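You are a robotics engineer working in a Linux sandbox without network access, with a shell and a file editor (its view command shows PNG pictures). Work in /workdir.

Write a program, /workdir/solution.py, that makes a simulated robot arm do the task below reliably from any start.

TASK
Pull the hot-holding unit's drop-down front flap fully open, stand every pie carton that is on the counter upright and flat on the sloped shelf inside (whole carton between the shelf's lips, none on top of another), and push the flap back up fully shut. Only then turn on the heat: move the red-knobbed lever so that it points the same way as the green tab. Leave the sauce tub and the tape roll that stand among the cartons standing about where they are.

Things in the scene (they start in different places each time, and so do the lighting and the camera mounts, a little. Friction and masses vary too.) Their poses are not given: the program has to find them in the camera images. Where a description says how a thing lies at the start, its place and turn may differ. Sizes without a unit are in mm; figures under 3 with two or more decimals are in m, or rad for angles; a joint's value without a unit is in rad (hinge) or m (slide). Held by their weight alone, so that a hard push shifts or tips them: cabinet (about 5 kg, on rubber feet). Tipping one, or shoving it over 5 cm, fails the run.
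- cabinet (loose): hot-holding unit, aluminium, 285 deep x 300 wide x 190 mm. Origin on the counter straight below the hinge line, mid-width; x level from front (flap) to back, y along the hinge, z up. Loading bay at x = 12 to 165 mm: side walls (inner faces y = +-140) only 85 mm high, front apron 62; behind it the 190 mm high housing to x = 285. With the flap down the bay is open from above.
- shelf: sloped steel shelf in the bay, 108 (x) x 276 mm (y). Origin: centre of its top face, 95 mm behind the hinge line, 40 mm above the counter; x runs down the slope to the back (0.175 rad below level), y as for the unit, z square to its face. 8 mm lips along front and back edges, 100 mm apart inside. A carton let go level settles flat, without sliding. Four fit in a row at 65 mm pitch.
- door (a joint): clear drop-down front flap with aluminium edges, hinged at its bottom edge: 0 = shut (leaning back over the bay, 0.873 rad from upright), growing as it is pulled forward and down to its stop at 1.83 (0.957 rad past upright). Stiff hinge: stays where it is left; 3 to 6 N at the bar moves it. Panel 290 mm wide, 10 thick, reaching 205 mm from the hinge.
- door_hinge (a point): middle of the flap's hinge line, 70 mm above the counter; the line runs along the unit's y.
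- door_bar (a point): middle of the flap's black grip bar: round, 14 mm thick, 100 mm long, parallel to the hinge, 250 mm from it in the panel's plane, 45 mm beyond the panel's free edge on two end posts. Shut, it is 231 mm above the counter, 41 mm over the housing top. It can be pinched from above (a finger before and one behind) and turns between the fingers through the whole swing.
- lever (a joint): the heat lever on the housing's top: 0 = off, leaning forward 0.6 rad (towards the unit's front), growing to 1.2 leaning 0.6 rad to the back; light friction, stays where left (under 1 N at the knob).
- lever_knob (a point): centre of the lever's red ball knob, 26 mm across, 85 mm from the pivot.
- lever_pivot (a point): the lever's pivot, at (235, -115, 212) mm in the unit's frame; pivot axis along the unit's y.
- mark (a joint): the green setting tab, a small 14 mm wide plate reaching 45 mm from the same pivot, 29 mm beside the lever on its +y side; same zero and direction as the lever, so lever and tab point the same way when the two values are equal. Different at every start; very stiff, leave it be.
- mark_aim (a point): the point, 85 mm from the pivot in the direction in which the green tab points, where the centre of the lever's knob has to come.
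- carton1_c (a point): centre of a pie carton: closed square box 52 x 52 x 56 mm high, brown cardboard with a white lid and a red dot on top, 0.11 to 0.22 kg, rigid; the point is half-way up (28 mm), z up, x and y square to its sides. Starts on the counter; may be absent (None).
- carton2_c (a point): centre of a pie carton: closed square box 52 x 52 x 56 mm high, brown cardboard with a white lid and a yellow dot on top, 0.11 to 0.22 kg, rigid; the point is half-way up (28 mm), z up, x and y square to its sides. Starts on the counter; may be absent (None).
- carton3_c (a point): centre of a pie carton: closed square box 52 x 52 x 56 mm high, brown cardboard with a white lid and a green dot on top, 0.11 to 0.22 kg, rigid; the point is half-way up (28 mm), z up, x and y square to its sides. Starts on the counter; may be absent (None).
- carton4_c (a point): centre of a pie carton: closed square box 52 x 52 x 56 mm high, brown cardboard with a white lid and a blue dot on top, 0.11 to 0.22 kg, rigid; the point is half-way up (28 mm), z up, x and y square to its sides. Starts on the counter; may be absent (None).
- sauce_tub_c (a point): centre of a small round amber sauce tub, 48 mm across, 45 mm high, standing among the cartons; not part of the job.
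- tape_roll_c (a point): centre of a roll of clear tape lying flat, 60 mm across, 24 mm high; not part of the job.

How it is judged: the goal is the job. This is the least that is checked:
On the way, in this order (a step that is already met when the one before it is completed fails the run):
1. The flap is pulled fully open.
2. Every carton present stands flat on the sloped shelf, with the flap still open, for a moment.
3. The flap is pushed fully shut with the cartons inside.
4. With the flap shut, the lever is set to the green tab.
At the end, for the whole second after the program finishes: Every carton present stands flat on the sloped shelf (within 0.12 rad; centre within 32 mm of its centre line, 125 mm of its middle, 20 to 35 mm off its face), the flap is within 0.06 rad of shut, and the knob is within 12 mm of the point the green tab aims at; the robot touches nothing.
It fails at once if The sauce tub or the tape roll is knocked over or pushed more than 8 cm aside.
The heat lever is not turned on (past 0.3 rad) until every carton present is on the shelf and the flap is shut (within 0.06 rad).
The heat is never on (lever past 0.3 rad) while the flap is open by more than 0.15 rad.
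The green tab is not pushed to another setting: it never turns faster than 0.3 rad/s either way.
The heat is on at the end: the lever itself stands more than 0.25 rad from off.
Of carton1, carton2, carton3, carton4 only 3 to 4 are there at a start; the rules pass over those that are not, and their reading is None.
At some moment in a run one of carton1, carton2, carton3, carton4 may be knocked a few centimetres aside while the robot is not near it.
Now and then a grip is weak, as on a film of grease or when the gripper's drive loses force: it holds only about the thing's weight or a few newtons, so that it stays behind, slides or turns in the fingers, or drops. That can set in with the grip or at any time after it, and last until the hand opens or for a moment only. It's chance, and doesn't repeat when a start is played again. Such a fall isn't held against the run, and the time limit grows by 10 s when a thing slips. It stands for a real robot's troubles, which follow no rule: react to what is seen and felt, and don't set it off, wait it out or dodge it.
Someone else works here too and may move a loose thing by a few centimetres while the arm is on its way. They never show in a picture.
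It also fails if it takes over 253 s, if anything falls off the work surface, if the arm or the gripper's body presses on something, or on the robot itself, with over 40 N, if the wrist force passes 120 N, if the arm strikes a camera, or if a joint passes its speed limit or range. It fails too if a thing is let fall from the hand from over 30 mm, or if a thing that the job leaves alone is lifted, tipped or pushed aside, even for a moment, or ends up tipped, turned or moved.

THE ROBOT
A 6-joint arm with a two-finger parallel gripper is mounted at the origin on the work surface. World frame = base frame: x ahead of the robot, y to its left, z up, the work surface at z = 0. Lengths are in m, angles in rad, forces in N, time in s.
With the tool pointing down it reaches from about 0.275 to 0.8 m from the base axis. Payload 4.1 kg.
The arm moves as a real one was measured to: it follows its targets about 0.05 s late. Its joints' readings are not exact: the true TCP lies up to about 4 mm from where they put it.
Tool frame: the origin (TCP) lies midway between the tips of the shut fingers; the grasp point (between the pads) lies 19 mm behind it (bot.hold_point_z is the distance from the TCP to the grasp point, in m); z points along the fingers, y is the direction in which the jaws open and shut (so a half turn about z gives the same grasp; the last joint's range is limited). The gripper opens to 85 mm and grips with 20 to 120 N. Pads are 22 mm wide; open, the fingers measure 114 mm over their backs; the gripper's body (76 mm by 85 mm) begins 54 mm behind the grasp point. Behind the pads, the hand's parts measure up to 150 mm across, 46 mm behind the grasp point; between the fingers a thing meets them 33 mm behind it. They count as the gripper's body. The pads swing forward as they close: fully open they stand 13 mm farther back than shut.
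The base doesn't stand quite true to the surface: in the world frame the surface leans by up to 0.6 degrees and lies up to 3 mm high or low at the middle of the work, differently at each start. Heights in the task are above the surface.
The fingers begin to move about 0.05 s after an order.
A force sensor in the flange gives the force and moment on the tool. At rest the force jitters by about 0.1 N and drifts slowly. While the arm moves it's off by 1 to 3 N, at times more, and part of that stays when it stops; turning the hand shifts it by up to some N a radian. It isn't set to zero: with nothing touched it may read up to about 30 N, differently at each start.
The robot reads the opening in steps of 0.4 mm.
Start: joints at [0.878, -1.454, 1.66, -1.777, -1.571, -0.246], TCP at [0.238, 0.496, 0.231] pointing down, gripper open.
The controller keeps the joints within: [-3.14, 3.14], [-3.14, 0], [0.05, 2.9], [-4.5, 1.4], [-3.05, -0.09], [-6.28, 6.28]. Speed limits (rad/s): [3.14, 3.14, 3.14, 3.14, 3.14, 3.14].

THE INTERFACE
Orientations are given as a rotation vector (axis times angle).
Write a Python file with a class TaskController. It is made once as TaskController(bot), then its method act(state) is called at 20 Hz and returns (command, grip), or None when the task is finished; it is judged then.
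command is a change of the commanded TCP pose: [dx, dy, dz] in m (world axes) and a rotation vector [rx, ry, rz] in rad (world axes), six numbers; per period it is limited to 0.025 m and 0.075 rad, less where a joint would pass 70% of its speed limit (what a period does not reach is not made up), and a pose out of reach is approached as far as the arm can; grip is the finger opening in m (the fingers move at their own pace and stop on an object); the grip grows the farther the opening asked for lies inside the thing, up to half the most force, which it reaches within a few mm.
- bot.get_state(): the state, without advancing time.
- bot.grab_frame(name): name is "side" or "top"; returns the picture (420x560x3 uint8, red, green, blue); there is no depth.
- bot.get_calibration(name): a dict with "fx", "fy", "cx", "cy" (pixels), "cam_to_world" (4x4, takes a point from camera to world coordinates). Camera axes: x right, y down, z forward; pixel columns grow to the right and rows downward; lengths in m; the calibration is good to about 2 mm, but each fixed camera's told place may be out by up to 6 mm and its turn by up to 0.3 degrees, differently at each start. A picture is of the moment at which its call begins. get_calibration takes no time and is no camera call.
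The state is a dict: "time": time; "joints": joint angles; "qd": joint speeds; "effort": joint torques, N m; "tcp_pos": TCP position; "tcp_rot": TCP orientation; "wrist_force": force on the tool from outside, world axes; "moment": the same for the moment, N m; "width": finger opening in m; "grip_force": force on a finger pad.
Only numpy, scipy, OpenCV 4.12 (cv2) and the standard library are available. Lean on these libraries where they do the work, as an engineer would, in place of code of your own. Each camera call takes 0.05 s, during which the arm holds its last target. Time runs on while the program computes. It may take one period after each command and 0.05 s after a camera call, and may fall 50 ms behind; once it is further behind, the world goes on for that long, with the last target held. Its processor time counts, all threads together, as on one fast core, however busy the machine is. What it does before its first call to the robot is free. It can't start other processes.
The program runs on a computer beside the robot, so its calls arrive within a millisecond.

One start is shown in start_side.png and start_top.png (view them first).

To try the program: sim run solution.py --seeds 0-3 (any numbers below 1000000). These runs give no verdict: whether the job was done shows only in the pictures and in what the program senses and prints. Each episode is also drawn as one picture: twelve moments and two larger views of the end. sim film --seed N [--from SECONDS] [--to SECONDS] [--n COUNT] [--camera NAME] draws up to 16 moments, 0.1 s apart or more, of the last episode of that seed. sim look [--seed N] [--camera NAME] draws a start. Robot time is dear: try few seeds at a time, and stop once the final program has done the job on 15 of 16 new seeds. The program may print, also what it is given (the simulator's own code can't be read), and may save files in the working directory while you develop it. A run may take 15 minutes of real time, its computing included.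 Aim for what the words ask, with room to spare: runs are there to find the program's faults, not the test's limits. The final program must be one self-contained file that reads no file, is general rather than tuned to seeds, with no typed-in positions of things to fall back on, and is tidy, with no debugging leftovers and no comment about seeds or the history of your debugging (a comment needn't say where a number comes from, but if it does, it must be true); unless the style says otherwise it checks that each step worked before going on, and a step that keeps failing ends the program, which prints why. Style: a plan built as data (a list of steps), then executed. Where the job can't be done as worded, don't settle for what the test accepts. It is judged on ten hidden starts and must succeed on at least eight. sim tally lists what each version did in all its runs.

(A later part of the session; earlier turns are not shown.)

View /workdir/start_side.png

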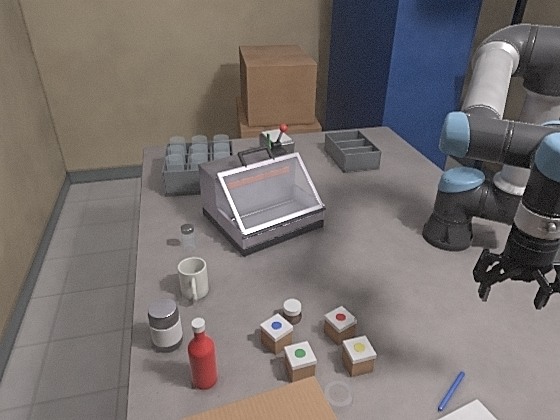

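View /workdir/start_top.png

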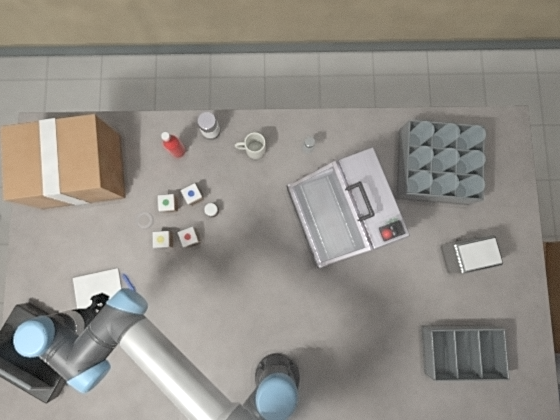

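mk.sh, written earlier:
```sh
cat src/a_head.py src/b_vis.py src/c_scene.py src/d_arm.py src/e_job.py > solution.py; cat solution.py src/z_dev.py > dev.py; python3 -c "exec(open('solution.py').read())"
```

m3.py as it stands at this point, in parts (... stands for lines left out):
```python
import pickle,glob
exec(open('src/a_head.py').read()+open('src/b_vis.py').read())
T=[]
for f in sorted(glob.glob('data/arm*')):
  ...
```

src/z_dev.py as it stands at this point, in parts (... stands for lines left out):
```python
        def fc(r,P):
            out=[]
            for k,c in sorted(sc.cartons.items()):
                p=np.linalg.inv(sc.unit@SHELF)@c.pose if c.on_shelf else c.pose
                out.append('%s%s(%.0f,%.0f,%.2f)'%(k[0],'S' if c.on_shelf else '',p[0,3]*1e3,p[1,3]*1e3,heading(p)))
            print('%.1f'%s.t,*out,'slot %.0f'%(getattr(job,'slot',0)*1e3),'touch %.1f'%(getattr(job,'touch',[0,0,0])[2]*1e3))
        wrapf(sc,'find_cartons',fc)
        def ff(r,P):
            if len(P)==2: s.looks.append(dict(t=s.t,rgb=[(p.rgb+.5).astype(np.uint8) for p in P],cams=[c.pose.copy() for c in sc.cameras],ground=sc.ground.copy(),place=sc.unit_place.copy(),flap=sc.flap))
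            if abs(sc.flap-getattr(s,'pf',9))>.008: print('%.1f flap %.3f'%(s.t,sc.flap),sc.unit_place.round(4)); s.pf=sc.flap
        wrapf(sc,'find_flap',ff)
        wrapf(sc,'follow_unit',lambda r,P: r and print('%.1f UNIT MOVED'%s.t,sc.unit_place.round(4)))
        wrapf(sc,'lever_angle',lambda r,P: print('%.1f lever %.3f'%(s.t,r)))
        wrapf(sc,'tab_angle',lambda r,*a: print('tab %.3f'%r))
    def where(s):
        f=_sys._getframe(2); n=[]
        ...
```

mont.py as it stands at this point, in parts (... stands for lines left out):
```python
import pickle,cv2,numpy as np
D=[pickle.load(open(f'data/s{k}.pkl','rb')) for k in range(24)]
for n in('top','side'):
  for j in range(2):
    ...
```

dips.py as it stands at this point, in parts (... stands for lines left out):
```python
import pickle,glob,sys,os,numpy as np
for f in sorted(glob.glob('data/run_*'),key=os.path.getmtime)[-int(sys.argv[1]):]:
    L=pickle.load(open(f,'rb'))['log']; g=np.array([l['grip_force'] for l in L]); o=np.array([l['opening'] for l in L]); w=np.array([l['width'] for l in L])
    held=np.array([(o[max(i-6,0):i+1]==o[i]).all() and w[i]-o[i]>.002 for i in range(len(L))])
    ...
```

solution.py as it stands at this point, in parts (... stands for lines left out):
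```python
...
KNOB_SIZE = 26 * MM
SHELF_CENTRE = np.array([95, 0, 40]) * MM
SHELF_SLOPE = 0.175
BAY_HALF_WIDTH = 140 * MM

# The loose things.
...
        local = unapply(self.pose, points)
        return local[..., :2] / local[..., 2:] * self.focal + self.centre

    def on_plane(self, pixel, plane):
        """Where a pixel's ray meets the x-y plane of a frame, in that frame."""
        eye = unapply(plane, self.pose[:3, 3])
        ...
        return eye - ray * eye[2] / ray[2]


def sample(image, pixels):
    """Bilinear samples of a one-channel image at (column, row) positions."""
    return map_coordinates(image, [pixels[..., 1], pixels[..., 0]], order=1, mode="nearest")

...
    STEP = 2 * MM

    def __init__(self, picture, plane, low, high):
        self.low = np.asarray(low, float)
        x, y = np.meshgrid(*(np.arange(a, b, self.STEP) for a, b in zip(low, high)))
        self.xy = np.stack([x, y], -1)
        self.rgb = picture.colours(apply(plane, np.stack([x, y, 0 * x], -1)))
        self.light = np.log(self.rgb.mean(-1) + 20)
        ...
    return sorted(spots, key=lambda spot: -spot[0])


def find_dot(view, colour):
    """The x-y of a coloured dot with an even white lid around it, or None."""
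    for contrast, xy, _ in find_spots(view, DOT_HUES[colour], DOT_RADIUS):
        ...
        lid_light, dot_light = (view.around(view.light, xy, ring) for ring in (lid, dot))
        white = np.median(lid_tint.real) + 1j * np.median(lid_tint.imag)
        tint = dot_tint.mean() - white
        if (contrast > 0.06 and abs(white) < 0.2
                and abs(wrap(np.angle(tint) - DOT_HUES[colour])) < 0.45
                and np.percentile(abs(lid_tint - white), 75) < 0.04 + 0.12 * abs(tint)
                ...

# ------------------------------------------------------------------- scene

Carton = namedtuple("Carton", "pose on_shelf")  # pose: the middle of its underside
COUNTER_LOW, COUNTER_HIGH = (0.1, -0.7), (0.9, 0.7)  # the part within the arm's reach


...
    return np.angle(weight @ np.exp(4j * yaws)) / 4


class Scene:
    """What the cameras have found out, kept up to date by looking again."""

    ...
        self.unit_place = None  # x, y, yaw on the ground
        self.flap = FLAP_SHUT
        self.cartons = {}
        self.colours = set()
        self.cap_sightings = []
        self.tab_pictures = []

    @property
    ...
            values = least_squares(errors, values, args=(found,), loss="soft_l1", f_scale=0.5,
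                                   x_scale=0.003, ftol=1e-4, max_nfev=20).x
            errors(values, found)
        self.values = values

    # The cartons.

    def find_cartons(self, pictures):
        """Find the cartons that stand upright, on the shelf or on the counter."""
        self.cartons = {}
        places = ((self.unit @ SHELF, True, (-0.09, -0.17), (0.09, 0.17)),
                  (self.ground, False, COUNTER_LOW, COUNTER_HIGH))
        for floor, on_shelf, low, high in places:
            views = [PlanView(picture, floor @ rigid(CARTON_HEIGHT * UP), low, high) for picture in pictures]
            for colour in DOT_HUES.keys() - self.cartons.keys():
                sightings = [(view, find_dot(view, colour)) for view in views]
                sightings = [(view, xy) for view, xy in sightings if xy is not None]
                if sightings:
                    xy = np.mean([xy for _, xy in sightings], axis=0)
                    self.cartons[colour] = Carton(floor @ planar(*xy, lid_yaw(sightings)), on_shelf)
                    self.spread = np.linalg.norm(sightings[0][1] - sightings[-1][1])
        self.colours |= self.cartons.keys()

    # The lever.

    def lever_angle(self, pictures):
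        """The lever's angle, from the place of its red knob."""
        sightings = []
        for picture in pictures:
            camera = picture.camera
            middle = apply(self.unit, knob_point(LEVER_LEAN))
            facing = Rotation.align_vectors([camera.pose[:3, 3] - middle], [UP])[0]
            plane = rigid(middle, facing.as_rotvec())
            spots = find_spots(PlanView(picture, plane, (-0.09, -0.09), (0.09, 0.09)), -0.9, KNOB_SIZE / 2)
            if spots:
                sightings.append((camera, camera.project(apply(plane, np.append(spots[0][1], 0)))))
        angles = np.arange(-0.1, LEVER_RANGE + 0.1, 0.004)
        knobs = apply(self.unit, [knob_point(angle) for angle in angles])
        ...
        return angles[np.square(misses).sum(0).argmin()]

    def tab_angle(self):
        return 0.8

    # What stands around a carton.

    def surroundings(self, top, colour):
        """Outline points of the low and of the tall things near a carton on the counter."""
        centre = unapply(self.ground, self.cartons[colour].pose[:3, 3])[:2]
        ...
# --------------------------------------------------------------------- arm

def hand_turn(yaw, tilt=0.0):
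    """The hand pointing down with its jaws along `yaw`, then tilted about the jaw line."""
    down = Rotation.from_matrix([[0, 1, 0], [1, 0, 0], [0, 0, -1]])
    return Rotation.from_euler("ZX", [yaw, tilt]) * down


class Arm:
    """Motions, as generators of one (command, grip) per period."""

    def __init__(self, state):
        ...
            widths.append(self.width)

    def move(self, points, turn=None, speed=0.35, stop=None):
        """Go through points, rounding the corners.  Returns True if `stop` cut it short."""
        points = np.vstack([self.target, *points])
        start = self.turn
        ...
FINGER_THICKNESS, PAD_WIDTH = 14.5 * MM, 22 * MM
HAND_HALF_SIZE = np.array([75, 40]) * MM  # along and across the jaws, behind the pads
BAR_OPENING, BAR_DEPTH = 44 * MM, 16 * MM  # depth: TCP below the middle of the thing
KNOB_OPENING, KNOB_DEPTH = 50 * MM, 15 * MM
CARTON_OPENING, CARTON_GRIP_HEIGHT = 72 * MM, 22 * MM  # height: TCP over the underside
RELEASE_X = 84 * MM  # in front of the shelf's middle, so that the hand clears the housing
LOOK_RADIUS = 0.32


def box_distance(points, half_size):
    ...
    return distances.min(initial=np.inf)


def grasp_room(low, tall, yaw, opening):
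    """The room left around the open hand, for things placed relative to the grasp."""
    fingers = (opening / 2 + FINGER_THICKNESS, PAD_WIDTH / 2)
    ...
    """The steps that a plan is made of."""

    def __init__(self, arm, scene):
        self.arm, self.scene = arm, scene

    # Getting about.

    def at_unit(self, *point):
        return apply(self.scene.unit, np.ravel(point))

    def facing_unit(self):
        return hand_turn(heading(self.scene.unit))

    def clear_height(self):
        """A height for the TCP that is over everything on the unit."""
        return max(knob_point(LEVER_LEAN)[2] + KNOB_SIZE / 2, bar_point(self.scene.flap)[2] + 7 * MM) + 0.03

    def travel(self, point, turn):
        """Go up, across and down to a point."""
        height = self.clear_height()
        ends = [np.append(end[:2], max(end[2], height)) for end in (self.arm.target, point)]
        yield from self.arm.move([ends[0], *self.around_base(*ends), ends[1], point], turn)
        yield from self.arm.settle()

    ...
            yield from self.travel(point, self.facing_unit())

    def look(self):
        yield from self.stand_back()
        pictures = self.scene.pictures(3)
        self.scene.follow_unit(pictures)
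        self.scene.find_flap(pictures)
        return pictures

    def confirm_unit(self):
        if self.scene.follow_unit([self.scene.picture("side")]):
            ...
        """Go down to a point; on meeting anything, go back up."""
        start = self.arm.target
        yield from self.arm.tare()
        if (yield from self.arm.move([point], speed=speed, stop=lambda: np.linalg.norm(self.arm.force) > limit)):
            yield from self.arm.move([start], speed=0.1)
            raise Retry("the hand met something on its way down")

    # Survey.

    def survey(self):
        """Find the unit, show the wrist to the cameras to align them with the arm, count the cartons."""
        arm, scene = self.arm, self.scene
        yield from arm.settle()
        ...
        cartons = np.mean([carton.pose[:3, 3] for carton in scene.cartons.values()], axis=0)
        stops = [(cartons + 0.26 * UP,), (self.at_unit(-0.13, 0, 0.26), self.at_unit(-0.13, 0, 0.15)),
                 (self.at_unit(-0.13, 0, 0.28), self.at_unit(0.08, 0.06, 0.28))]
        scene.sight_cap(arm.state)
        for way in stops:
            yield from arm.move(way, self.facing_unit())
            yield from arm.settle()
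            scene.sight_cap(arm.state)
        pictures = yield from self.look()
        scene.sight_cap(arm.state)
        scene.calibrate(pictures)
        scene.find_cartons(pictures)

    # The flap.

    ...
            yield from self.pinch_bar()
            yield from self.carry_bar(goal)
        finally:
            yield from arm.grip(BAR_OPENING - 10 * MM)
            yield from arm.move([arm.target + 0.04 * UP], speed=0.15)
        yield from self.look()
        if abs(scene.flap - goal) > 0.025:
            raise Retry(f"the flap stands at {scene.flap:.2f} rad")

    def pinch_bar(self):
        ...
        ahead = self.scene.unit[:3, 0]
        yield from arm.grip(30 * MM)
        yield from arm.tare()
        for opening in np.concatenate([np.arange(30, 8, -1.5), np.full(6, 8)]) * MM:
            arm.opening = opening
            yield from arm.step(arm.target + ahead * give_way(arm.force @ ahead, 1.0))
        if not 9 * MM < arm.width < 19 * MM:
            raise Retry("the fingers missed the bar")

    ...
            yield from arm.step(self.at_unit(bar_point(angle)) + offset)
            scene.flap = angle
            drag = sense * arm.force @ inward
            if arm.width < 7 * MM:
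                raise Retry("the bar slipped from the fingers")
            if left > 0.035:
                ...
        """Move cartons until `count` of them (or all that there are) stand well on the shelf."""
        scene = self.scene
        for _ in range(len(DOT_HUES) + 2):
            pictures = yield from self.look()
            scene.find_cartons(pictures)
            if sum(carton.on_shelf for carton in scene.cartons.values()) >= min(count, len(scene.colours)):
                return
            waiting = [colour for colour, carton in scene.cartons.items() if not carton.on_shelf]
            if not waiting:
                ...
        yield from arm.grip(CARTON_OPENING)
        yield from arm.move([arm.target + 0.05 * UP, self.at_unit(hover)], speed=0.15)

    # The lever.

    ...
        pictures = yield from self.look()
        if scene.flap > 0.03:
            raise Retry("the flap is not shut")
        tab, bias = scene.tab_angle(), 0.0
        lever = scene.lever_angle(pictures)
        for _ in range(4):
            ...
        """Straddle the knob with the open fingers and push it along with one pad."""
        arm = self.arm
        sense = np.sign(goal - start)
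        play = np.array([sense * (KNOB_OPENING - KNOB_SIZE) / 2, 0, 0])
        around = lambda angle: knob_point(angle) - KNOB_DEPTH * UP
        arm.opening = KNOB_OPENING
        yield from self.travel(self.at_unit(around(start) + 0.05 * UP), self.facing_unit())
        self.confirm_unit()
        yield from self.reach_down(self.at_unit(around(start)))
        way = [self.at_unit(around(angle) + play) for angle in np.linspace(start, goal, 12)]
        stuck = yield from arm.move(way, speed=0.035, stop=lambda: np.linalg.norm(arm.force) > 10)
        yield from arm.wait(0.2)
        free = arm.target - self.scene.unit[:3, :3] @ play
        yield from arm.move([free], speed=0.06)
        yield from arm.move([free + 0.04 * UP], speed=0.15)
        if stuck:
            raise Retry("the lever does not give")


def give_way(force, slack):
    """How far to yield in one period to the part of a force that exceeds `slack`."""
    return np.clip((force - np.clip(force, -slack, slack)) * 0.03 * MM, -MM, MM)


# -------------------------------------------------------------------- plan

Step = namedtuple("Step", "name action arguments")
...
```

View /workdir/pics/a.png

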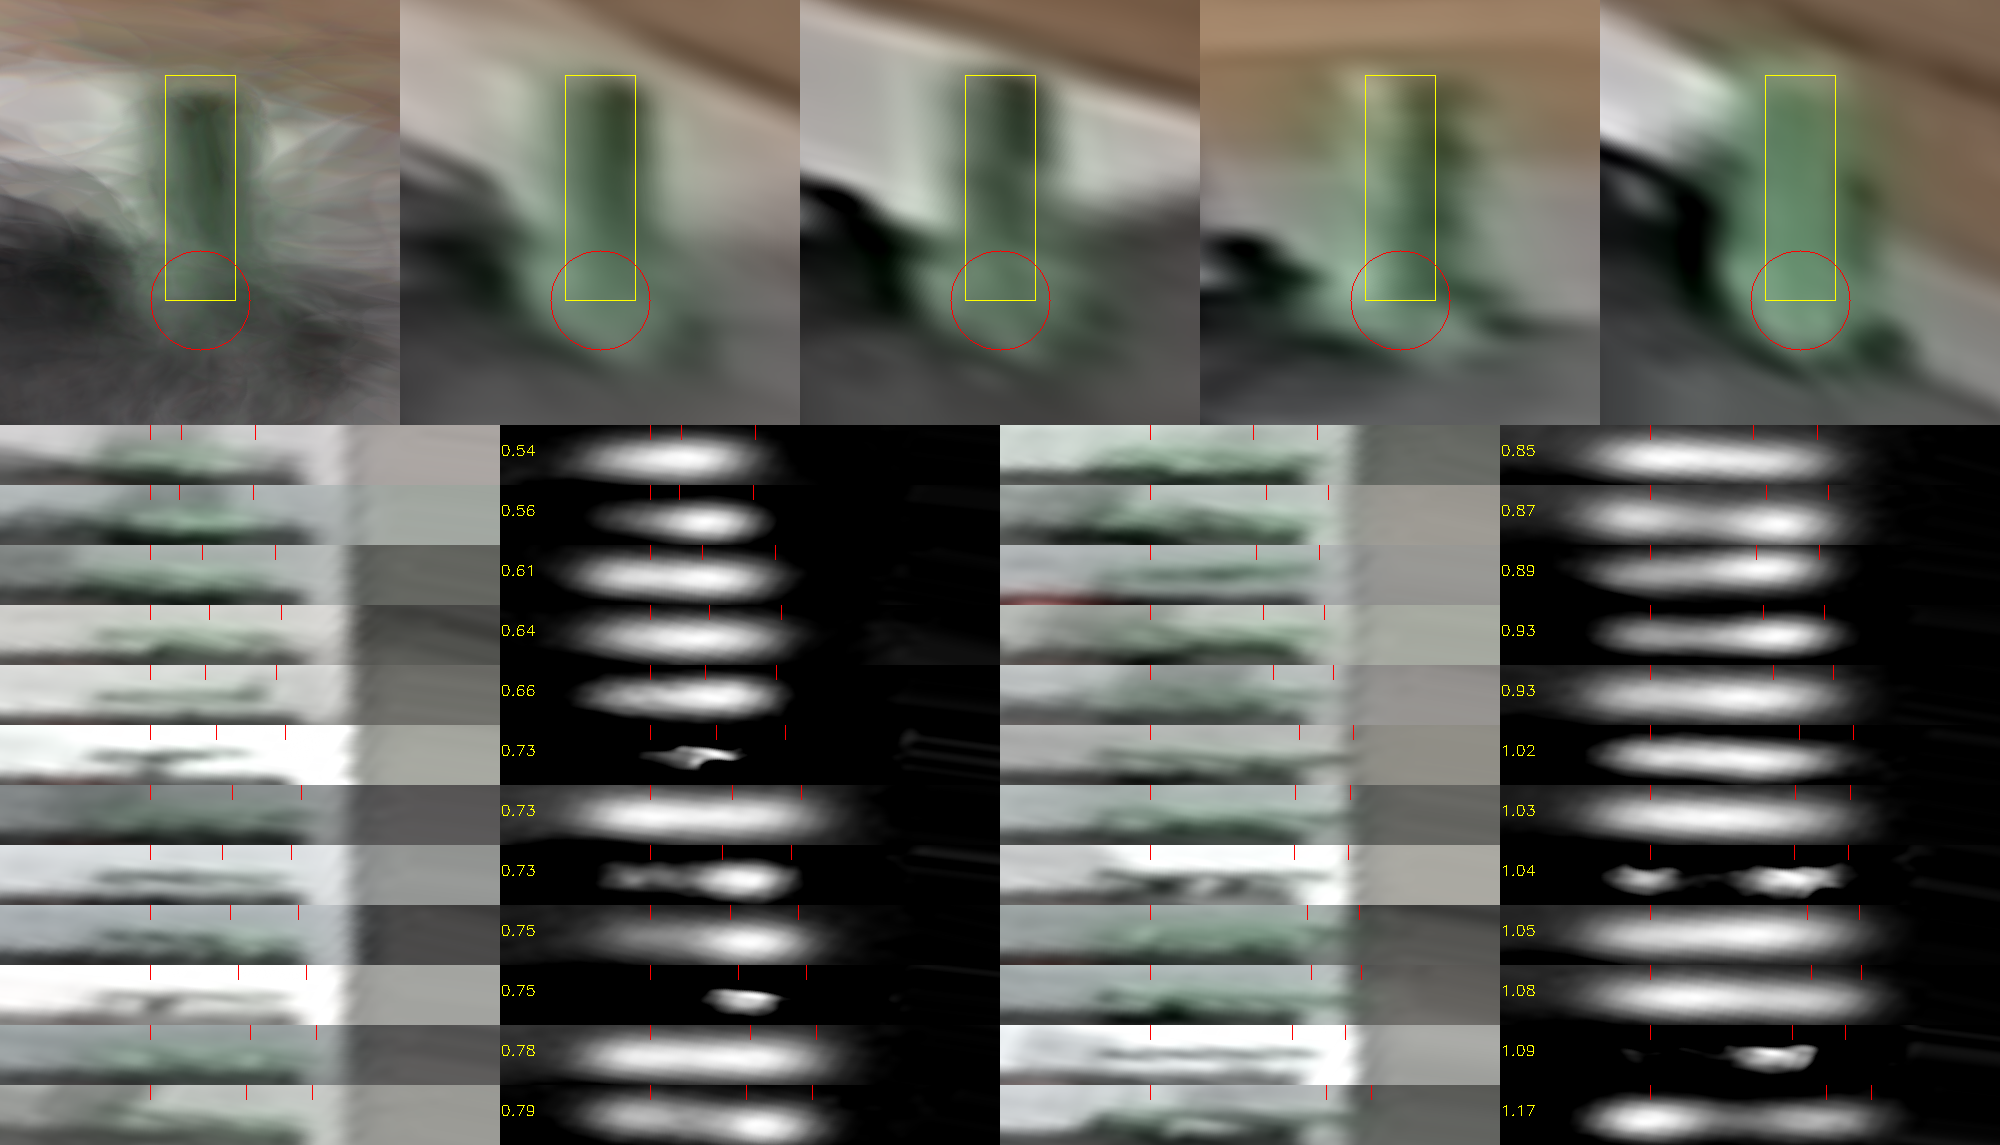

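```bash
cd /workdir; python3 - <<'E'
s=open('src/b_vis.py').read()
s=s.replace('''def find_dot(view, colour):''','''def find_dot(view, colour, barred=lambda xy: False):''').replace("if (contrast > 0.06 and abs(white) < 0.2","if (contrast > 0.06 and abs(white) < 0.2 and not barred(xy)")
a=s.index("    def on_plane"); b=s.index("\ndef sample"); s=s[:a].rstrip()+"\n\n"+s[b:]
s+='''
# ------------------------------------------------------------ the green tab

TAB_HALF_WIDTH, TAB_LENGTH, TAB_ASIDE = 7 * MM, 45 * MM, 29 * MM
TAB_THICKNESS, TAB_HUB_RADIUS = 4 * MM, 11.5 * MM
COLOUR_BLUR = 1.8  # pixels; the cameras smear colour far more than brightness
TAB_TOP_LIGHT, TAB_SHADE, TAB_SHIFT = 0.3, 1.0, 10.0


def tab_patches():
    """Small patches of the tab's surface, in its own frame: centres and area vectors."""
    step = 1.5 * MM
    inside = lambda x, z: ((np.hypot(x, z) < TAB_HUB_RADIUS)
                           | (abs(x) < TAB_HALF_WIDTH) & (z > 0) & (z < TAB_LENGTH))
    x, z = np.meshgrid((np.arange(-8, 8) + 0.5) * TAB_HALF_WIDTH / 5, (np.arange(-8, 30) + 0.5) * step)
    face = np.stack([x, z], -1)[inside(x, z)]
    patches = [((x, TAB_ASIDE + side * TAB_THICKNESS / 2, z), (0, side * step * TAB_HALF_WIDTH / 5, 0))
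               for x, z in face for side in (-1, 1)]
    # The rim, but for the hub's back, which the plate hides from the front and from above.
    rim = [(TAB_HUB_RADIUS * out, out * TAB_HUB_RADIUS * np.pi / 16) for out in circle(1.0, 32)
           if out[0] < 0 and not inside(*1.01 * TAB_HUB_RADIUS * out)]
    rim += [((side * TAB_HALF_WIDTH, z), (side * step, 0))
            for z in np.arange(9 * MM + step / 2, TAB_LENGTH, step) for side in (-1, 1)]
    rim += [((x, TAB_LENGTH), (0, TAB_HALF_WIDTH / 5)) for x in np.arange(-0.9, 1, 0.2) * TAB_HALF_WIDTH]
    patches += [((x, TAB_ASIDE + side * TAB_THICKNESS / 4, z), np.array([dx, 0, dz]) * TAB_THICKNESS / 2)
                for (x, z), (dx, dz) in rim for side in (-1, 1)]
    return tuple(np.array(column) for column in zip(*patches))


TAB_CENTRES, TAB_AREAS = tab_patches()


class TabView:
    """The green in a picture around the tab, to be compared with drawings of the tab."""

    def __init__(self, picture, unit):
        self.camera, self.unit = picture.camera, unit
        swept = self.camera.project(apply(unit, [apply(lever_frame(angle), (0, TAB_ASIDE, radius))
                                                 for angle in np.linspace(0.2, LEVER_RANGE, 9)
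                                                 for radius in np.linspace(0, TAB_LENGTH, 4)]))
        low, high = swept.min(0).astype(int) - 7, swept.max(0).astype(int) + 9
        self.columns, self.rows = (np.arange(a, b) for a, b in zip(low, high))
        window = np.ix_(self.rows, self.columns)
        red, green, blue = np.moveaxis(picture.rgb[window], -1, 0)
        knob = red - green - 2 * (green - blue).clip(0) > 30
        glare = blur((picture.rgb[window].min(-1) > 248).astype(np.float32), 1.0) > 0.5
        pixels = np.stack(np.meshgrid(self.columns, self.rows), -1)
        near = np.linalg.norm(pixels[:, :, None] - swept, axis=-1).min(-1) < 7
        self.used = near & ~glare & (cv2.dilate(knob.astype(np.uint8), np.ones((5, 5))) == 0)
        self.green = (green - 0.47 * red - 0.53 * blue)[self.used]  # zero for grey and for brown
        grey = blur(picture.grey, COLOUR_BLUR)[window][self.used] / 100
        self.background = np.column_stack([np.ones_like(grey), grey])

    def misfit(self, angle, shift):
        """What is left of the green after the best lit drawing of the tab is taken away."""
        pose = self.unit @ lever_frame(angle)
        eye = unapply(pose, self.camera.pose[:3, 3])
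        cover = TAB_AREAS @ eye / np.linalg.norm(eye) ** 3 * self.camera.focal.prod()
        seen = cover > 0
        pixels = self.camera.project(apply(pose, TAB_CENTRES[seen])) + shift
        normals = TAB_AREAS[seen] @ pose[:3, :3].T
        normals /= np.linalg.norm(normals, axis=1, keepdims=True)
        across, down = (np.exp(-0.5 * ((line[:, None] - at) / COLOUR_BLUR) ** 2) / (2.507 * COLOUR_BLUR)
                        for line, at in zip((self.columns, self.rows), pixels.T))
        shades = [1 + TAB_TOP_LIGHT * normals[:, 2], *normals.T]
        drawings = [((down * cover[seen] * shade) @ across.T)[self.used] for shade in shades]
        terms = np.vstack([np.column_stack([*drawings, self.background]), TAB_SHADE * np.eye(6)[1:4]])
        wanted = np.append(self.green, np.zeros(3))
        return np.append(wanted - terms @ np.linalg.lstsq(terms, wanted, rcond=None)[0], 1.5 * TAB_SHIFT * shift)


def fit_tab(views):
    def errors(values):
        shifts = values[1:].reshape(-1, 2)
        return np.concatenate([view.misfit(values[0], shift) for view, shift in zip(views, shifts)])

    starts = [np.append(angle, np.zeros(2 * len(views))) for angle in np.arange(0.2, LEVER_RANGE, 0.1)]
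    return least_squares(errors, min(starts, key=lambda values: np.square(errors(values)).sum())).x[0]

'''
open('src/b_vis.py','w').write(s)

s=open('src/c_scene.py').read()
s=s.replace('''        return 0.8
''','''        """The tab's angle, from the looks during which the flap's handle was not in front of it."""
        return np.median(self.tab_angles)

    def sight_tab(self, pictures):
        self.tab_angles.append(fit_tab([TabView(picture, self.unit) for picture in pictures]))
''').replace("self.tab_pictures = []","self.tab_angles = []")
s=s.replace('''Carton = namedtuple("Carton", "pose on_shelf")  # pose: the middle of its underside''','''Carton = namedtuple("Carton", "pose place")  # pose: the middle of its underside
ON_COUNTER, ON_SHELF, PERCHED = "on the counter", "on the shelf", "perched"''')
a=s.index("    def find_cartons"); b=s.index("    # The lever.")
s=s[:a]+'''    def find_cartons(self, pictures):
        """Find the cartons whose lids face up."""
        def behind_unit(xy):
            x, y, _ = unapply(self.unit, np.append(xy, 0))
            return 0 < x < 0.45 and abs(y) < 0.17

        self.cartons = {}
        floors = ((ON_SHELF, self.unit @ SHELF, (-0.12, -0.17), (0.09, 0.17), lambda xy: False),
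                  (ON_COUNTER, self.ground, COUNTER_LOW, COUNTER_HIGH, behind_unit))
        for place, floor, low, high, barred in floors:
            views = [PlanView(picture, floor @ rigid(CARTON_HEIGHT * UP), low, high) for picture in pictures]
            for colour in DOT_HUES.keys() - self.cartons.keys():
                sightings = [(view, find_dot(view, colour, barred)) for view in views]
                sightings = [(view, xy) for view, xy in sightings if xy is not None]
                if sightings:
                    self.cartons[colour] = standing_carton(sightings, floor, place)

    def shelf_spans(self):
        """The stretches of the unit's y that cartons on the shelf take up."""
        poses = [np.linalg.inv(self.unit) @ pose for pose, place in self.cartons.values() if place == ON_SHELF]
        halves = [CARTON_WIDTH / 2 * np.abs(pose[1, :2]).sum() for pose in poses]
        return sorted((pose[1, 3] - half, pose[1, 3] + half) for pose, half in zip(poses, halves))

    def dot_shift(self, picture, colour):
        """How far from its known place a carton's dot is now; None if it is hidden."""
        lid = self.cartons[colour].pose @ rigid(CARTON_HEIGHT * UP)
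        return find_dot(PlanView(picture, lid, (-0.12, -0.12), (0.12, 0.12)), colour)

'''+s[b:]
s=s.replace('''class Scene:''','''def standing_carton(sightings, floor, place):
    """A carton from sightings of its dot, made as if it stood on a floor."""
    dots = np.array([xy for _, xy in sightings])
    if np.linalg.norm(dots[0] - dots[-1]) > 9 * MM:
        # The cameras disagree, so the lid is at another height: cross the two rays.
        eyes = np.array([view.eye for view, _ in sightings])
        rays = np.column_stack([dots, (0, 0)]) - eyes
        reach = np.linalg.lstsq(rays.T * (1, -1), eyes[1] - eyes[0], rcond=None)[0]
        return Carton(floor @ rigid(eyes[0] + reach[0] * rays[0], lid_yaw(sightings[:1]) * UP), PERCHED)
    xy, yaw = dots.mean(0), lid_yaw(sightings)
    on_lip = place == ON_SHELF and abs(xy[0]) + CARTON_WIDTH / 2 > SHELF_HALF_DEPTH + 5 * MM
    return Carton(floor @ planar(*xy, yaw), PERCHED if on_lip else place)


class Scene:''')
s=s.replace("        self.colours = set()\n","").replace("        self.values = values\n","")
a=s.index("    def surroundings")
s=s[:a]+'''    def surroundings(self, top, centre, skip=None):
        """The things on the counter near a world point, as x-y points relative to it."""
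        centre = unapply(self.ground, centre)[:2]
        view_at = lambda z: PlanView(top, self.ground @ rigid(z * UP), centre - 0.16, centre + 0.16)
        poses = {colour: np.linalg.inv(self.ground) @ carton.pose for colour, carton in self.cartons.items()}
        known = [pose[:2, 3] for pose in poses.values()]

        def outline(radius, height, contrast):
            for xy in find_rounds(view_at(height), radius, contrast):
                if np.linalg.norm(known - xy, axis=-1).min() > 35 * MM:
                    known.append(xy)
                    return xy + circle(radius, 24)
            return np.empty((0, 2))

        square = square_outline(CARTON_WIDTH / 2, CARTON_WIDTH / 2)
        low = [outline(TUB_RADIUS, TUB_HEIGHT, 0.12)]
        low += [turned(square, heading(pose)) + pose[:2, 3] for colour, pose in poses.items() if colour != skip]
        tape = outline(TAPE_RADIUS, TAPE_HEIGHT / 2, 0.015)
        view = view_at(CARTON_HEIGHT)
        counter = np.median(view.chroma.real) + 1j * np.median(view.chroma.imag)
        odd = view.xy[(abs(view.chroma - counter) > 0.3) | (view.light > np.percentile(view.light, 80) + 0.25)]
        tall = odd[np.linalg.norm(odd[:, None] - known, axis=-1).min(1) > 55 * MM]
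        return Surroundings(tape - centre, np.vstack(low) - centre, tall - centre)

'''
s=s.replace('COUNTER_LOW, COUNTER_HIGH = ','Surroundings = namedtuple("Surroundings", "tape low tall")\nCOUNTER_LOW, COUNTER_HIGH = ')
open('src/c_scene.py','w').write(s)
s=open('src/b_vis.py').read()
s=s.replace("        self.low = np.asarray(low, float)\n","        self.low = np.asarray(low, float)\n        self.eye = unapply(plane, picture.camera.pose[:3, 3])\n")
open('src/b_vis.py','w').write(s)
s=open('src/a_head.py').read()
s=s.replace("BAY_HALF_WIDTH = 140 * MM","SHELF_HALF_DEPTH, BAY_HALF_WIDTH = 50 * MM, 140 * MM")
open('src/a_head.py','w').write(s)
E
cat > src/d_arm.py <<'E'

# --------------------------------------------------------------------- arm

FULL_OPENING = 85 * MM


def hand_turn(yaw, tilt):
    """The hand pointing down with its jaws along `yaw`, then tilted about the jaw line."""
    down = Rotation.from_matrix([[0, 1, 0], [1, 0, 0], [0, 0, -1]])
    return Rotation.from_euler("ZX", [yaw, tilt]) * down


def give_way(force, slack):
    """How far to yield in one period to the part of a force that exceeds `slack`."""
    return np.clip((force - np.clip(force, -slack, slack)) * 0.03 * MM, -MM, MM)


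class Arm:
    """Motions, as generators of one (command, grip) per period."""

    def __init__(self, state):
        self.state = state
        self.target = self.position
        jaws = self.measured_turn.apply([0, 1, 0])
        self.angles = np.array([np.arctan2(jaws[1], jaws[0]), 0.0])  # yaw and tilt
        self.turn = self.measured_turn
        self.opening = FULL_OPENING
        self.zero = np.array(state["wrist_force"])

    @property
    def position(self):
        return np.array(self.state["tcp_pos"])

    @property
    def measured_turn(self):
        return Rotation.from_rotvec(self.state["tcp_rot"])

    @property
    def width(self):
        return self.state["width"]

    @property
    def force(self):
        return self.state["wrist_force"] - self.zero

    def pressed(self, limit):
        return np.linalg.norm(self.force) > limit

    def step(self, target=None, angles=None):
        target = self.target if target is None else np.array(target)
        self.angles = self.angles if angles is None else angles
        turn = hand_turn(*self.angles)
        command = np.append(target - self.target, (turn * self.turn.inv()).as_rotvec())
        self.target, self.turn = target, turn
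        yield command, self.opening

    def wait(self, seconds):
        for _ in range(round(seconds / PERIOD)):
            yield from self.step()

    def tare(self):
        readings = []
        for _ in range(3):
            yield from self.step()
            readings.append(self.state["wrist_force"])
        self.zero = np.mean(readings, axis=0)

    def settle(self):
        """Come to rest in free space, and make up any motion that the controller left out."""
        yield from self.wait(0.2)
        goal = self.target
        if np.linalg.norm(goal - self.position) > 2 * MM or (self.turn * self.measured_turn.inv()).magnitude() > 0.02:
            yield from self.wait(0.3)
            self.target, self.turn = self.position, self.measured_turn
            yield from self.move([goal], speed=0.1)
            yield from self.wait(0.2)

    def grip(self, opening, speed=1.0):
        """Move the fingers to an opening, or until they stop on something."""
        while self.opening != opening:
            self.opening = float(np.clip(opening, self.opening - speed * PERIOD, self.opening + speed * PERIOD))
            yield from self.step()
        widths = []
        while len(widths) < 4 or (np.ptp(widths[-3:]) > 0.5 * MM and len(widths) < 40):
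            yield from self.step()
            widths.append(self.width)

    def move(self, points, yaw=None, tilt=0.0, speed=0.35, stop=None):
        """Go through points, rounding the corners.  Returns True if `stop` cut it short."""
        points = np.vstack([self.target, *points])
        start = self.angles
        swing = np.zeros(2) if yaw is None else (yaw, tilt) - start
        reached = np.append(0, np.cumsum(np.linalg.norm(np.diff(points, axis=0), axis=1) + 1e-9))
        count = int(max(reached[-1] / speed, np.linalg.norm(swing) / 1.2) / PERIOD) + 1
        ramp = np.hanning(5 + int(speed * 10))[1:-1]
        shares = np.pad(np.linspace(0, 1, count + 1), len(ramp) - 1, mode="edge")
        course = [shares] + [np.interp(shares * reached[-1], reached, axis) for axis in points.T]
        course = np.transpose([np.convolve(row, ramp / ramp.sum(), "valid") for row in course])
        for share, *point in course[1:]:
            yield from self.step(point, start + share * swing)
            if stop and stop():
                return True
        return False

E
python3 - <<'E'
s=open('src/e_job.py').read()
s=s.replace('''        return hand_turn(heading(self.scene.unit))''','''        return wrap(heading(self.scene.unit), np.pi)''')
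s=s.replace("def travel(self, point, turn):","def travel(self, point, yaw):").replace("ends[1], point], turn)","ends[1], point], yaw)")
s=s.replace("stop=lambda: np.linalg.norm(self.arm.force) > limit","stop=lambda: self.arm.pressed(limit)")
a=s.index("def give_way"); b=s.index("# -------------------------------------------------------------------- plan"); s=s[:a]+s[b:]
s=s.replace("        self.arm, self.scene = arm, scene\n","        self.arm, self.scene = arm, scene\n        self.colours = set()  # of all the cartons seen so far\n")
a=s.index("def grasp_room"); b=s.index("class Job")
s=s[:a]+'''def shelf_gaps(spans):
    """The free stretches (low y, high y) of the shelf."""
    return np.concatenate([[-BAY_HALF_WIDTH], np.ravel(spans), [BAY_HALF_WIDTH]]).reshape(-1, 2)


def next_slot(spans, count):
    """Where along the shelf to put the next of `count` cartons; None if they do not all fit."""
    gaps = shelf_gaps(spans)
    spacing = lambda filled: (gaps[:, 1] - gaps[:, 0] - filled * CARTON_WIDTH) / (filled + 1)
    filled = np.zeros(len(gaps))
    for _ in range(count):
        filled[spacing(filled + 1).argmax()] += 1
    if spacing(filled)[filled > 0].min() < LEAST_SPACING:
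        return None
    last = np.flatnonzero(filled)[-1]
    return gaps[last, 1] - spacing(filled)[last] - CARTON_WIDTH / 2


'''+s[b:]
s=s.replace("LOOK_RADIUS = 0.32\n",'''LEAST_SPACING = 6 * MM
FIRM_GRIP = 35.0  # N; a sound grip on a carton reads about 60
LOOK_RADIUS = 0.32

Grasp = namedtuple("Grasp", "colour yaw opening height")
''')
s=s.replace('''        pictures = yield from self.look()
        scene.sight_cap(arm.state)
        scene.calibrate(pictures)
        scene.find_cartons(pictures)
''','''        yield from self.stand_back()
        scene.sight_cap(arm.state)
        pictures = scene.pictures(3)
        scene.follow_unit(pictures[:1])
        scene.calibrate(pictures)
''').replace("        scene.sight_cap(arm.state)\n        for way","        scene.sight_cap(arm.state)\n        for way")
s=s.replace("def survey(self):\n        \"\"\"Find the unit, show the wrist to the cameras to align them with the arm, count the cartons.\"\"\"","def survey(self):\n        \"\"\"Find the unit, and show the wrist to the cameras to align them with the arm.\"\"\"")
s=s.replace('''        finally:
            yield from arm.grip(BAR_OPENING - 10 * MM)
            yield from arm.move([arm.target + 0.04 * UP], speed=0.15)
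        yield from self.look()
''','''        except Retry:
            yield from self.let_go(BAR_OPENING - 10 * MM)
            raise
        yield from self.let_go(BAR_OPENING - 10 * MM)
        yield from self.look()
''')
s=s.replace("    # Survey.\n",'''    def let_go(self, opening):
        yield from self.arm.grip(opening)
        yield from self.arm.move([self.arm.target + 0.05 * UP], speed=0.15)

    # Survey.
''')
s=s.replace("np.arange(30, 8, -1.5), np.full(6, 8)","np.arange(30, 11, -1.5), np.full(6, 11)").replace("for opening in np.concatenate([np.arange(30, 11, -1.5), np.full(6, 11)]) * MM","for opening in np.concatenate([np.arange(30, 9, -1.5), np.full(6, 9)]) * MM").replace("if not 9 * MM < arm.width < 19 * MM","if not 10.5 * MM < arm.width < 19 * MM").replace("if arm.width < 7 * MM","if arm.width < 10 * MM")
a=s.index("    def load("); b=s.index("    # The lever.")
s=s[:a]+'''    def count_cartons(self, pictures):
        """Find the cartons; returns the colours of those that are not on the shelf."""
        self.scene.find_cartons(pictures)
        self.colours |= self.scene.cartons.keys()
        return self.colours - {colour for colour, carton in self.scene.cartons.items() if carton.place == ON_SHELF}

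    def load(self, count):
        """Work until `count` cartons, or all that there are, stand on the shelf."""
        scene = self.scene
        for _ in range(len(DOT_HUES) + 2):
            pictures = yield from self.look()
            if scene.flap < FLAP_OPEN - 0.1:
                yield from self.swing_flap(FLAP_OPEN)
                continue
            scene.sight_tab(pictures)
            waiting = self.count_cartons(pictures)
            if not waiting or len(self.colours - waiting) >= count:
                return
            if not waiting & scene.cartons.keys():
                raise Retry(f"no sight of the lid of the {' or '.join(sorted(waiting))} carton")
            slot = next_slot(scene.shelf_spans(), len(waiting))
            self.slot = slot or 0
            if slot is None:
                yield from self.make_room()
            else:
                yield from self.transfer(self.choose_grasp(pictures[0], waiting & scene.cartons.keys()), slot)
        raise Retry("the cartons do not stay on the shelf")

    def choose_grasp(self, top, colours):
        """The grasp that leaves the hand room enough, on the carton nearest to the unit."""
        options = []
        for colour in colours:
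            pose, place = self.scene.cartons[colour]
            around = self.scene.surroundings(top, pose[:3, 3], colour)
            distance = np.linalg.norm(pose[:3, 3] - self.scene.unit[:3, 3])
            for quarter in (0, np.pi / 2):
                turn = wrap(heading(pose) + quarter - self.facing_unit(), np.pi)
                yaw = self.facing_unit() + turn
                tape, low, tall = (turned(points, -yaw) for points in around)
                for narrowing in (0, 6 * MM):
                    opening = CARTON_OPENING - narrowing
                    fingers = (opening / 2 + FINGER_THICKNESS, PAD_WIDTH / 2)
                    room = min(box_distance(low, fingers), box_distance(tall, HAND_HALF_SIZE), 14 * MM)
                    over_tape = box_distance(tape, fingers) < 5 * MM
                    merit = (room - 0.6 * narrowing - 3 * MM * over_tape - 0.01 * distance - 0.0005 * abs(turn)
                             + (place == PERCHED))
                    options.append((merit, Grasp(colour, yaw, opening, CARTON_GRIP_HEIGHT + 8 * MM * over_tape)))
        self.merit = max(options)
        return max(options)[1]

    def confirm_carton(self, colour):
        for name in ("side", "top"):
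            shift = self.scene.dot_shift(self.scene.picture(name), colour)
            if shift is not None:
                if np.linalg.norm(shift) > 5 * MM:
                    raise Retry(f"the {colour} carton was moved")
                return

    def holding(self):
        return abs(self.arm.width - CARTON_WIDTH) < 5 * MM

    def pick(self, grasp):
        arm = self.arm
        point = self.scene.cartons[grasp.colour].pose[:3, 3] + grasp.height * UP
        arm.opening = grasp.opening
        yield from self.travel(point + 0.11 * UP, grasp.yaw)
        self.confirm_carton(grasp.colour)
        yield from arm.move([point + 0.045 * UP], speed=0.2)
        yield from arm.wait(0.1)
        self.confirm_carton(grasp.colour)
        yield from self.reach_down(point)
        self.scene.follow_unit([self.scene.picture("side")])
        yield from arm.grip(CARTON_WIDTH - 8 * MM, speed=0.05)
        if not self.holding():
            yield from self.let_go(grasp.opening)
            raise Retry(f"the fingers missed the {grasp.colour} carton")

    def transfer(self, grasp, slot):
        """Take a carton to a slot on the shelf; if that cannot be finished, put it back."""
        arm, scene = self.arm, self.scene
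        yield from self.pick(grasp)
        home = arm.target
        seat = SHELF_CENTRE[2] + (SHELF_CENTRE[0] - RELEASE_X + CARTON_WIDTH / 2) * np.tan(SHELF_SLOPE)
        release = np.array([RELEASE_X, slot, seat + grasp.height])
        try:
            yield from self.carry(self.at_unit(release), self.facing_unit(), turn_back=True)
            self.confirm_slot(slot)
            yield from self.set_down(self.at_unit(release), CARTON_OPENING)
            self.touch = unapply(scene.unit, self.touch) - release
        except Retry:
            if self.holding():
                yield from self.carry(home, grasp.yaw)
                yield from self.set_down(home, grasp.opening)
            raise

    def carry(self, seat, yaw, turn_back=False):
        """Bring the held carton to just over where it is to go, passing over the open flap."""
        arm, scene = self.arm, self.scene
        start, end = (unapply(scene.unit, point) for point in (arm.target, seat + 0.075 * UP))
        bar = bar_point(scene.flap)
        brink = bar[0] - 0.08
        way = [np.append(start[:2], max(start[2], 0.15 if start[0] > 0 else 0.1))]
        front, back = sorted((start, end), key=lambda point: point[0])
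        if front[0] < bar[0] + 0.05 and back[0] > brink:
            crossing = [(max(front[0], brink), bar[2] + 0.06), (bar[0] + 0.035, bar[2] + 0.06), (0.05, 0.165)]
            crossing = [(x, np.interp(x, (front[0], back[0]), (front[1], back[1])), z)
                        for x, z in crossing if front[0] <= x <= back[0]]
            way += crossing if end[0] > start[0] else crossing[::-1]

        def weak():
            short_of_flap = unapply(scene.unit, arm.target)[0] < brink
            return turn_back and short_of_flap and arm.state["grip_force"] < FIRM_GRIP

        stop = lambda: not self.holding() or weak() or arm.pressed(25)
        if (yield from arm.move(apply(scene.unit, way + [end]), yaw, stop=stop)):
            if not self.holding():
                yield from arm.wait(0.8)
                raise Retry("the carton slipped from the fingers")
            raise Retry("the hand met something" if arm.pressed(20) else "the grip went weak")
        yield from arm.wait(0.1)

    def confirm_slot(self, slot):
        scene = self.scene
        side = scene.picture("side", 1)
        if scene.follow_unit([side]):
            raise Retry("the unit was moved")
        for colour, (pose, place) in scene.cartons.items():
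            shift = scene.dot_shift(side, colour) if place == ON_SHELF else None
            if shift is not None:
                y = unapply(scene.unit, apply(pose, np.append(shift, 0)))[1]
                if abs(y - slot) < CARTON_WIDTH + 1 * MM:
                    raise Retry(f"the {colour} carton has got into the way")

    def set_down(self, seat, opening):
        """Lower the held carton until it is felt to stand, and let go of it."""
        arm = self.arm
        yield from self.reach_down(seat + 0.028 * UP, speed=0.08)
        yield from arm.move([seat - 0.008 * UP], speed=0.016, stop=lambda: arm.force[2] > 4)
        self.touch = arm.position
        yield from self.let_go(opening)

    def make_room(self):
        """Put the shut fingers into the widest gap on the shelf and push the cartons aside."""
        arm, scene = self.arm, self.scene
        gaps = shelf_gaps(scene.shelf_spans())
        widest = np.diff(gaps).argmax()
        at = lambda y: self.at_unit(RELEASE_X + 6 * MM, y, SHELF_CENTRE[2] + 0.025)
        middle = at(gaps[widest].mean())
        arm.opening = 0.0
        yield from self.travel(middle + 0.07 * UP, self.facing_unit())
        self.confirm_unit()
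        yield from self.reach_down(middle)
        for sense, count, edge in ((-1, widest, gaps[widest, 0]), (1, len(gaps) - 1 - widest, gaps[widest, 1])):
            packed = BAY_HALF_WIDTH - count * (CARTON_WIDTH + 5 * MM)
            if count and packed > sense * edge:
                yield from arm.move([at(sense * (packed - PAD_WIDTH / 2))], speed=0.03, stop=lambda: arm.pressed(12))
                yield from arm.move([middle], speed=0.08)
        yield from arm.move([middle + 0.07 * UP], speed=0.15)

'''+s[b:]
s=s.replace('''        tab, bias =''','''        scene.find_cartons(pictures)
        tab, bias =''')
a=s.index("        play = np.array"); b=s.index("        yield from arm.wait(0.2)\n        free")
s=s[:a]+'''        play = np.array([sense * (KNOB_OPENING - KNOB_SIZE) / 2, 0, 0])

        def around(angle):
            # While the knob climbs the pad climbs faster, so that friction helps instead of jamming.
            climb = max(sense * (LEVER_LEAN - angle), 0) * 18 * MM
            return knob_point(angle) - (KNOB_DEPTH + climb) * UP

        entry = around(start) - 4 * MM * UP
        arm.opening = KNOB_OPENING
        yield from self.travel(self.at_unit(entry + 0.06 * UP), self.facing_unit())
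        self.confirm_unit()
        yield from self.reach_down(self.at_unit(entry + 0.3 * play))
        way = [entry + 0.6 * play] + [around(angle) + play for angle in np.linspace(start, goal, 12)]
        stuck = yield from arm.move(apply(self.scene.unit, way), speed=0.035, stop=lambda: arm.pressed(12))
'''+s[b:]
s=s.replace("KNOB_OPENING, KNOB_DEPTH = 50 * MM, 15 * MM","KNOB_OPENING, KNOB_DEPTH = 54 * MM, 14 * MM")
open('src/e_job.py','w').write(s)
s=open('src/z_dev.py').read()
s=s.replace("if c.on_shelf else c.pose","if c.place==ON_SHELF else c.pose").replace("'S' if c.on_shelf else ''","{ON_SHELF:'S',ON_COUNTER:''}.get(c.place,c.place)")
s=s.replace("print('%.1f'%s.t,*out,","out!=getattr(s,'po',0) and s.t-getattr(s,'pt',-9)>1.5 and print('%.1f'%s.t,*out,").replace("        wrapf(sc,'find_cartons',fc)","            s.pt=s.t\n        wrapf(sc,'find_cartons',fc)\n        wrapf(sc,'dot_shift',lambda r,p,c: r is None and print('  %.1f hidden'%s.t,c,'top' if p.camera is sc.cameras[0] else 'side'))\n        wrapf(job,'choose_grasp',lambda r,*a: job.merit[0]<.006 and print('  tight',job.merit))")
s=s.replace("print('tab %.3f'%r)","print('tab %.3f'%r,np.round(sc.tab_angles,3))").replace("if abs(sc.flap-getattr(s,'pf',9))>.008","if s.t>7 and abs(sc.flap-getattr(s,'pf',9))>.008")
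open('src/z_dev.py','w').write(s)
E
sh mk.sh; cat > t7.py <<'E'
import pickle,glob,sys,time
exec(open('solution.py').read())
D=[pickle.load(open(f'data/s{k}.pkl','rb')) for k in range(24)]
g,X=pickle.load(open('G.pkl','rb'))
def ground(v): return rigid((.5,.1,v[0]),(v[1],v[2],0))@rigid((-.5,-.1,0))
S=[]
for d,x in zip(D,X):
    U=ground(x[12:15])@planar(*x[15:18]); P=[]
    for j,n in enumerate(('top','side')):
        c=Camera(d[n+'_cal']); c.correct(x[6*j:6*j+6]); P.append(Picture(c,d[n]))
    S.append((U,P,'%d'%(d['top_cal']['cam_to_world'][0,3]*1e5)))
for f in sorted(glob.glob('data/run_*')):
    R=pickle.load(open(f,'rb')); op=[l for l in R['looks'] if l['flap']>1.7]
    if not op: continue
    l=op[0]; U=l['ground']@planar(*l['place']); P=[]
    for j,n in enumerate(('top','side')):
        c=Camera(R['cal'][n]); c.pose=l['cams'][j]; P.append(Picture(c,[l['rgb'][j] for l in op[:3]]))
    S.append((U,P,f[9:-4]+' open'))
def ev(show=False):
    global TAB_CENTRES,TAB_AREAS
    TAB_CENTRES,TAB_AREAS=tab_patches(); out=[]
    for U,P,nm in S:
        V=[TabView(p,U) for p in P]; a=fit_tab(V); r=[a,fit_tab(V[:1]),fit_tab(V[1:])]+[np.sqrt(np.mean(v.misfit(a,np.zeros(2))**2)) for v in V]; out.append(r)
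        if show: print(nm,np.round(r,2),[v.used.sum() for v in V])
    o=np.array(out); d=o[:,1]-o[:,2]
    return 'all: med %.3f mad %.3f | open: mean %.3f rms %.3f| res %.3f %.3f'%(np.median(d),1.48*np.median(abs(d-np.median(d))),np.median(d[24:]),1.48*np.median(abs(d[24:])),o[:,3].mean(),o[24:,4].mean())
if __name__=='__main__':
  print(ev(True))
  for k,vs in dict(TAB_THICKNESS=(.003,.005),TAB_HUB_RADIUS=(.010,.012),COLOUR_BLUR=(1.6,2.),TAB_TOP_LIGHT=(0,.6),TAB_SHADE=(.2,3),TAB_SHIFT=(4,25)).items():
    o=globals()[k]
    for v in vs: globals()[k]=v; print(k,v,ev())
    globals()[k]=o
E
OMP_NUM_THREADS=1 python3 t7.py
```

```text
40262 [0.66 0.62 0.7  0.65 2.11] [np.int64(337), np.int64(408)]
39602 [0.59 0.57 0.63 0.84 3.26] [np.int64(333), np.int64(409)]
39395 [0.73 0.73 0.72 0.83 0.79] [np.int64(321), np.int64(395)]
39597 [0.87 0.85 0.91 0.97 3.05] [np.int64(331), np.int64(433)]
37549 [0.92 0.86 1.01 1.   2.17] [np.int64(329), np.int64(413)]
39384 [0.5  0.48 0.59 0.86 1.07] [np.int64(330), np.int64(406)]
39509 [1.04 0.87 1.16 1.2  2.55] [np.int64(337), np.int64(403)]
43151 [0.96 0.84 1.02 0.96 2.21] [np.int64(347), np.int64(412)]
42148 [0.93 0.9  1.   1.59 2.49] [np.int64(349), np.int64(421)]
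40428 [0.61 0.59 0.68 0.71 3.02] [np.int64(324), np.int64(424)]
43087 [1.2  1.26 1.19 0.92 0.96] [np.int64(330), np.int64(397)]
38662 [0.94 0.91 1.08 1.4  1.45] [np.int64(333), np.int64(413)]
39573 [0.74 0.49 0.74 1.34 1.87] [np.int64(175), np.int64(411)]
42699 [1.01 0.9  1.17 0.84 2.95] [np.int64(333), np.int64(405)]
40988 [0.78 0.76 0.79 1.12 3.59] [np.int64(329), np.int64(437)]
38990 [0.82 0.64 0.83 1.06 1.25] [np.int64(212), np.int64(397)]
39785 [1.18 1.67 1.17 1.04 2.25] [np.int64(254), np.int64(416)]
41996 [0.81 0.75 0.9  0.95 2.14] [np.int64(336), np.int64(411)]
39438 [0.55 0.57 0.49 1.91 1.43] [np.int64(360), np.int64(405)]
41087 [1.31 0.9  1.31 0.78 2.39] [np.int64(222), np.int64(403)]
40927 [0.81 0.8  0.82 0.94 2.61] [np.int64(359), np.int64(420)]
39472 [1.07 1.03 1.1  0.87 3.91] [np.int64(341), np.int64(419)]
42856 [1.07 0.93 1.09 1.11 1.66] [np.int64(329), np.int64(403)]
40289 [0.78 0.73 0.79 0.86 1.3 ] [np.int64(332), np.int64(415)]
39384 open [0.5  0.48 0.53 0.7  1.23] [np.int64(327), np.int64(402)]
39395 open [0.72 0.7  0.74 0.8  1.2 ] [np.int64(321), np.int64(396)]
39509 open [0.95 0.87 0.98 1.12 1.89] [np.int64(335), np.int64(404)]
39602 open [0.56 0.57 0.55 0.85 1.5 ] [np.int64(336), np.int64(416)]
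all: med -0.085 mad 0.103 | open: mean -0.043 rms 0.064| res 1.009 1.453
TAB_THICKNESS 0.003 all: med -0.053 mad 0.109 | open: mean -0.041 rms 0.060| res 1.017 1.497
TAB_THICKNESS 0.005 all: med -0.101 mad 0.095 | open: mean -0.044 rms 0.066| res 1.001 1.428
TAB_HUB_RADIUS 0.01 all: med -0.056 mad 0.105 | open: mean -0.033 rms 0.049| res 0.989 1.561
TAB_HUB_RADIUS 0.012 all: med -0.091 mad 0.102 | open: mean -0.044 rms 0.065| res 1.021 1.441
COLOUR_BLUR 1.6 all: med -0.082 mad 0.116 | open: mean -0.039 rms 0.058| res 1.104 1.494
COLOUR_BLUR 2.0 all: med -0.086 mad 0.090 | open: mean -0.047 rms 0.070| res 0.983 1.554
TAB_TOP_LIGHT 0 all: med -0.038 mad 0.085 | open: mean -0.026 rms 0.057| res 1.027 1.501
TAB_TOP_LIGHT 0.6 all: med -0.122 mad 0.107 | open: mean -0.052 rms 0.076| res 1.011 1.431
TAB_SHADE 0.2 all: med -0.156 mad 0.135 | open: mean -0.006 rms 0.066| res 0.966 1.220
TAB_SHADE 3 all: med -0.047 mad 0.108 | open: mean -0.044 rms 0.065| res 1.018 1.552
TAB_SHIFT 4 all: med -0.080 mad 0.182 | open: mean -0.062 rms 0.092| res 1.020 1.467
TAB_SHIFT 25 all: med -0.061 mad 0.081 | open: mean 0.003 rms 0.027| res 1.018 1.420
```

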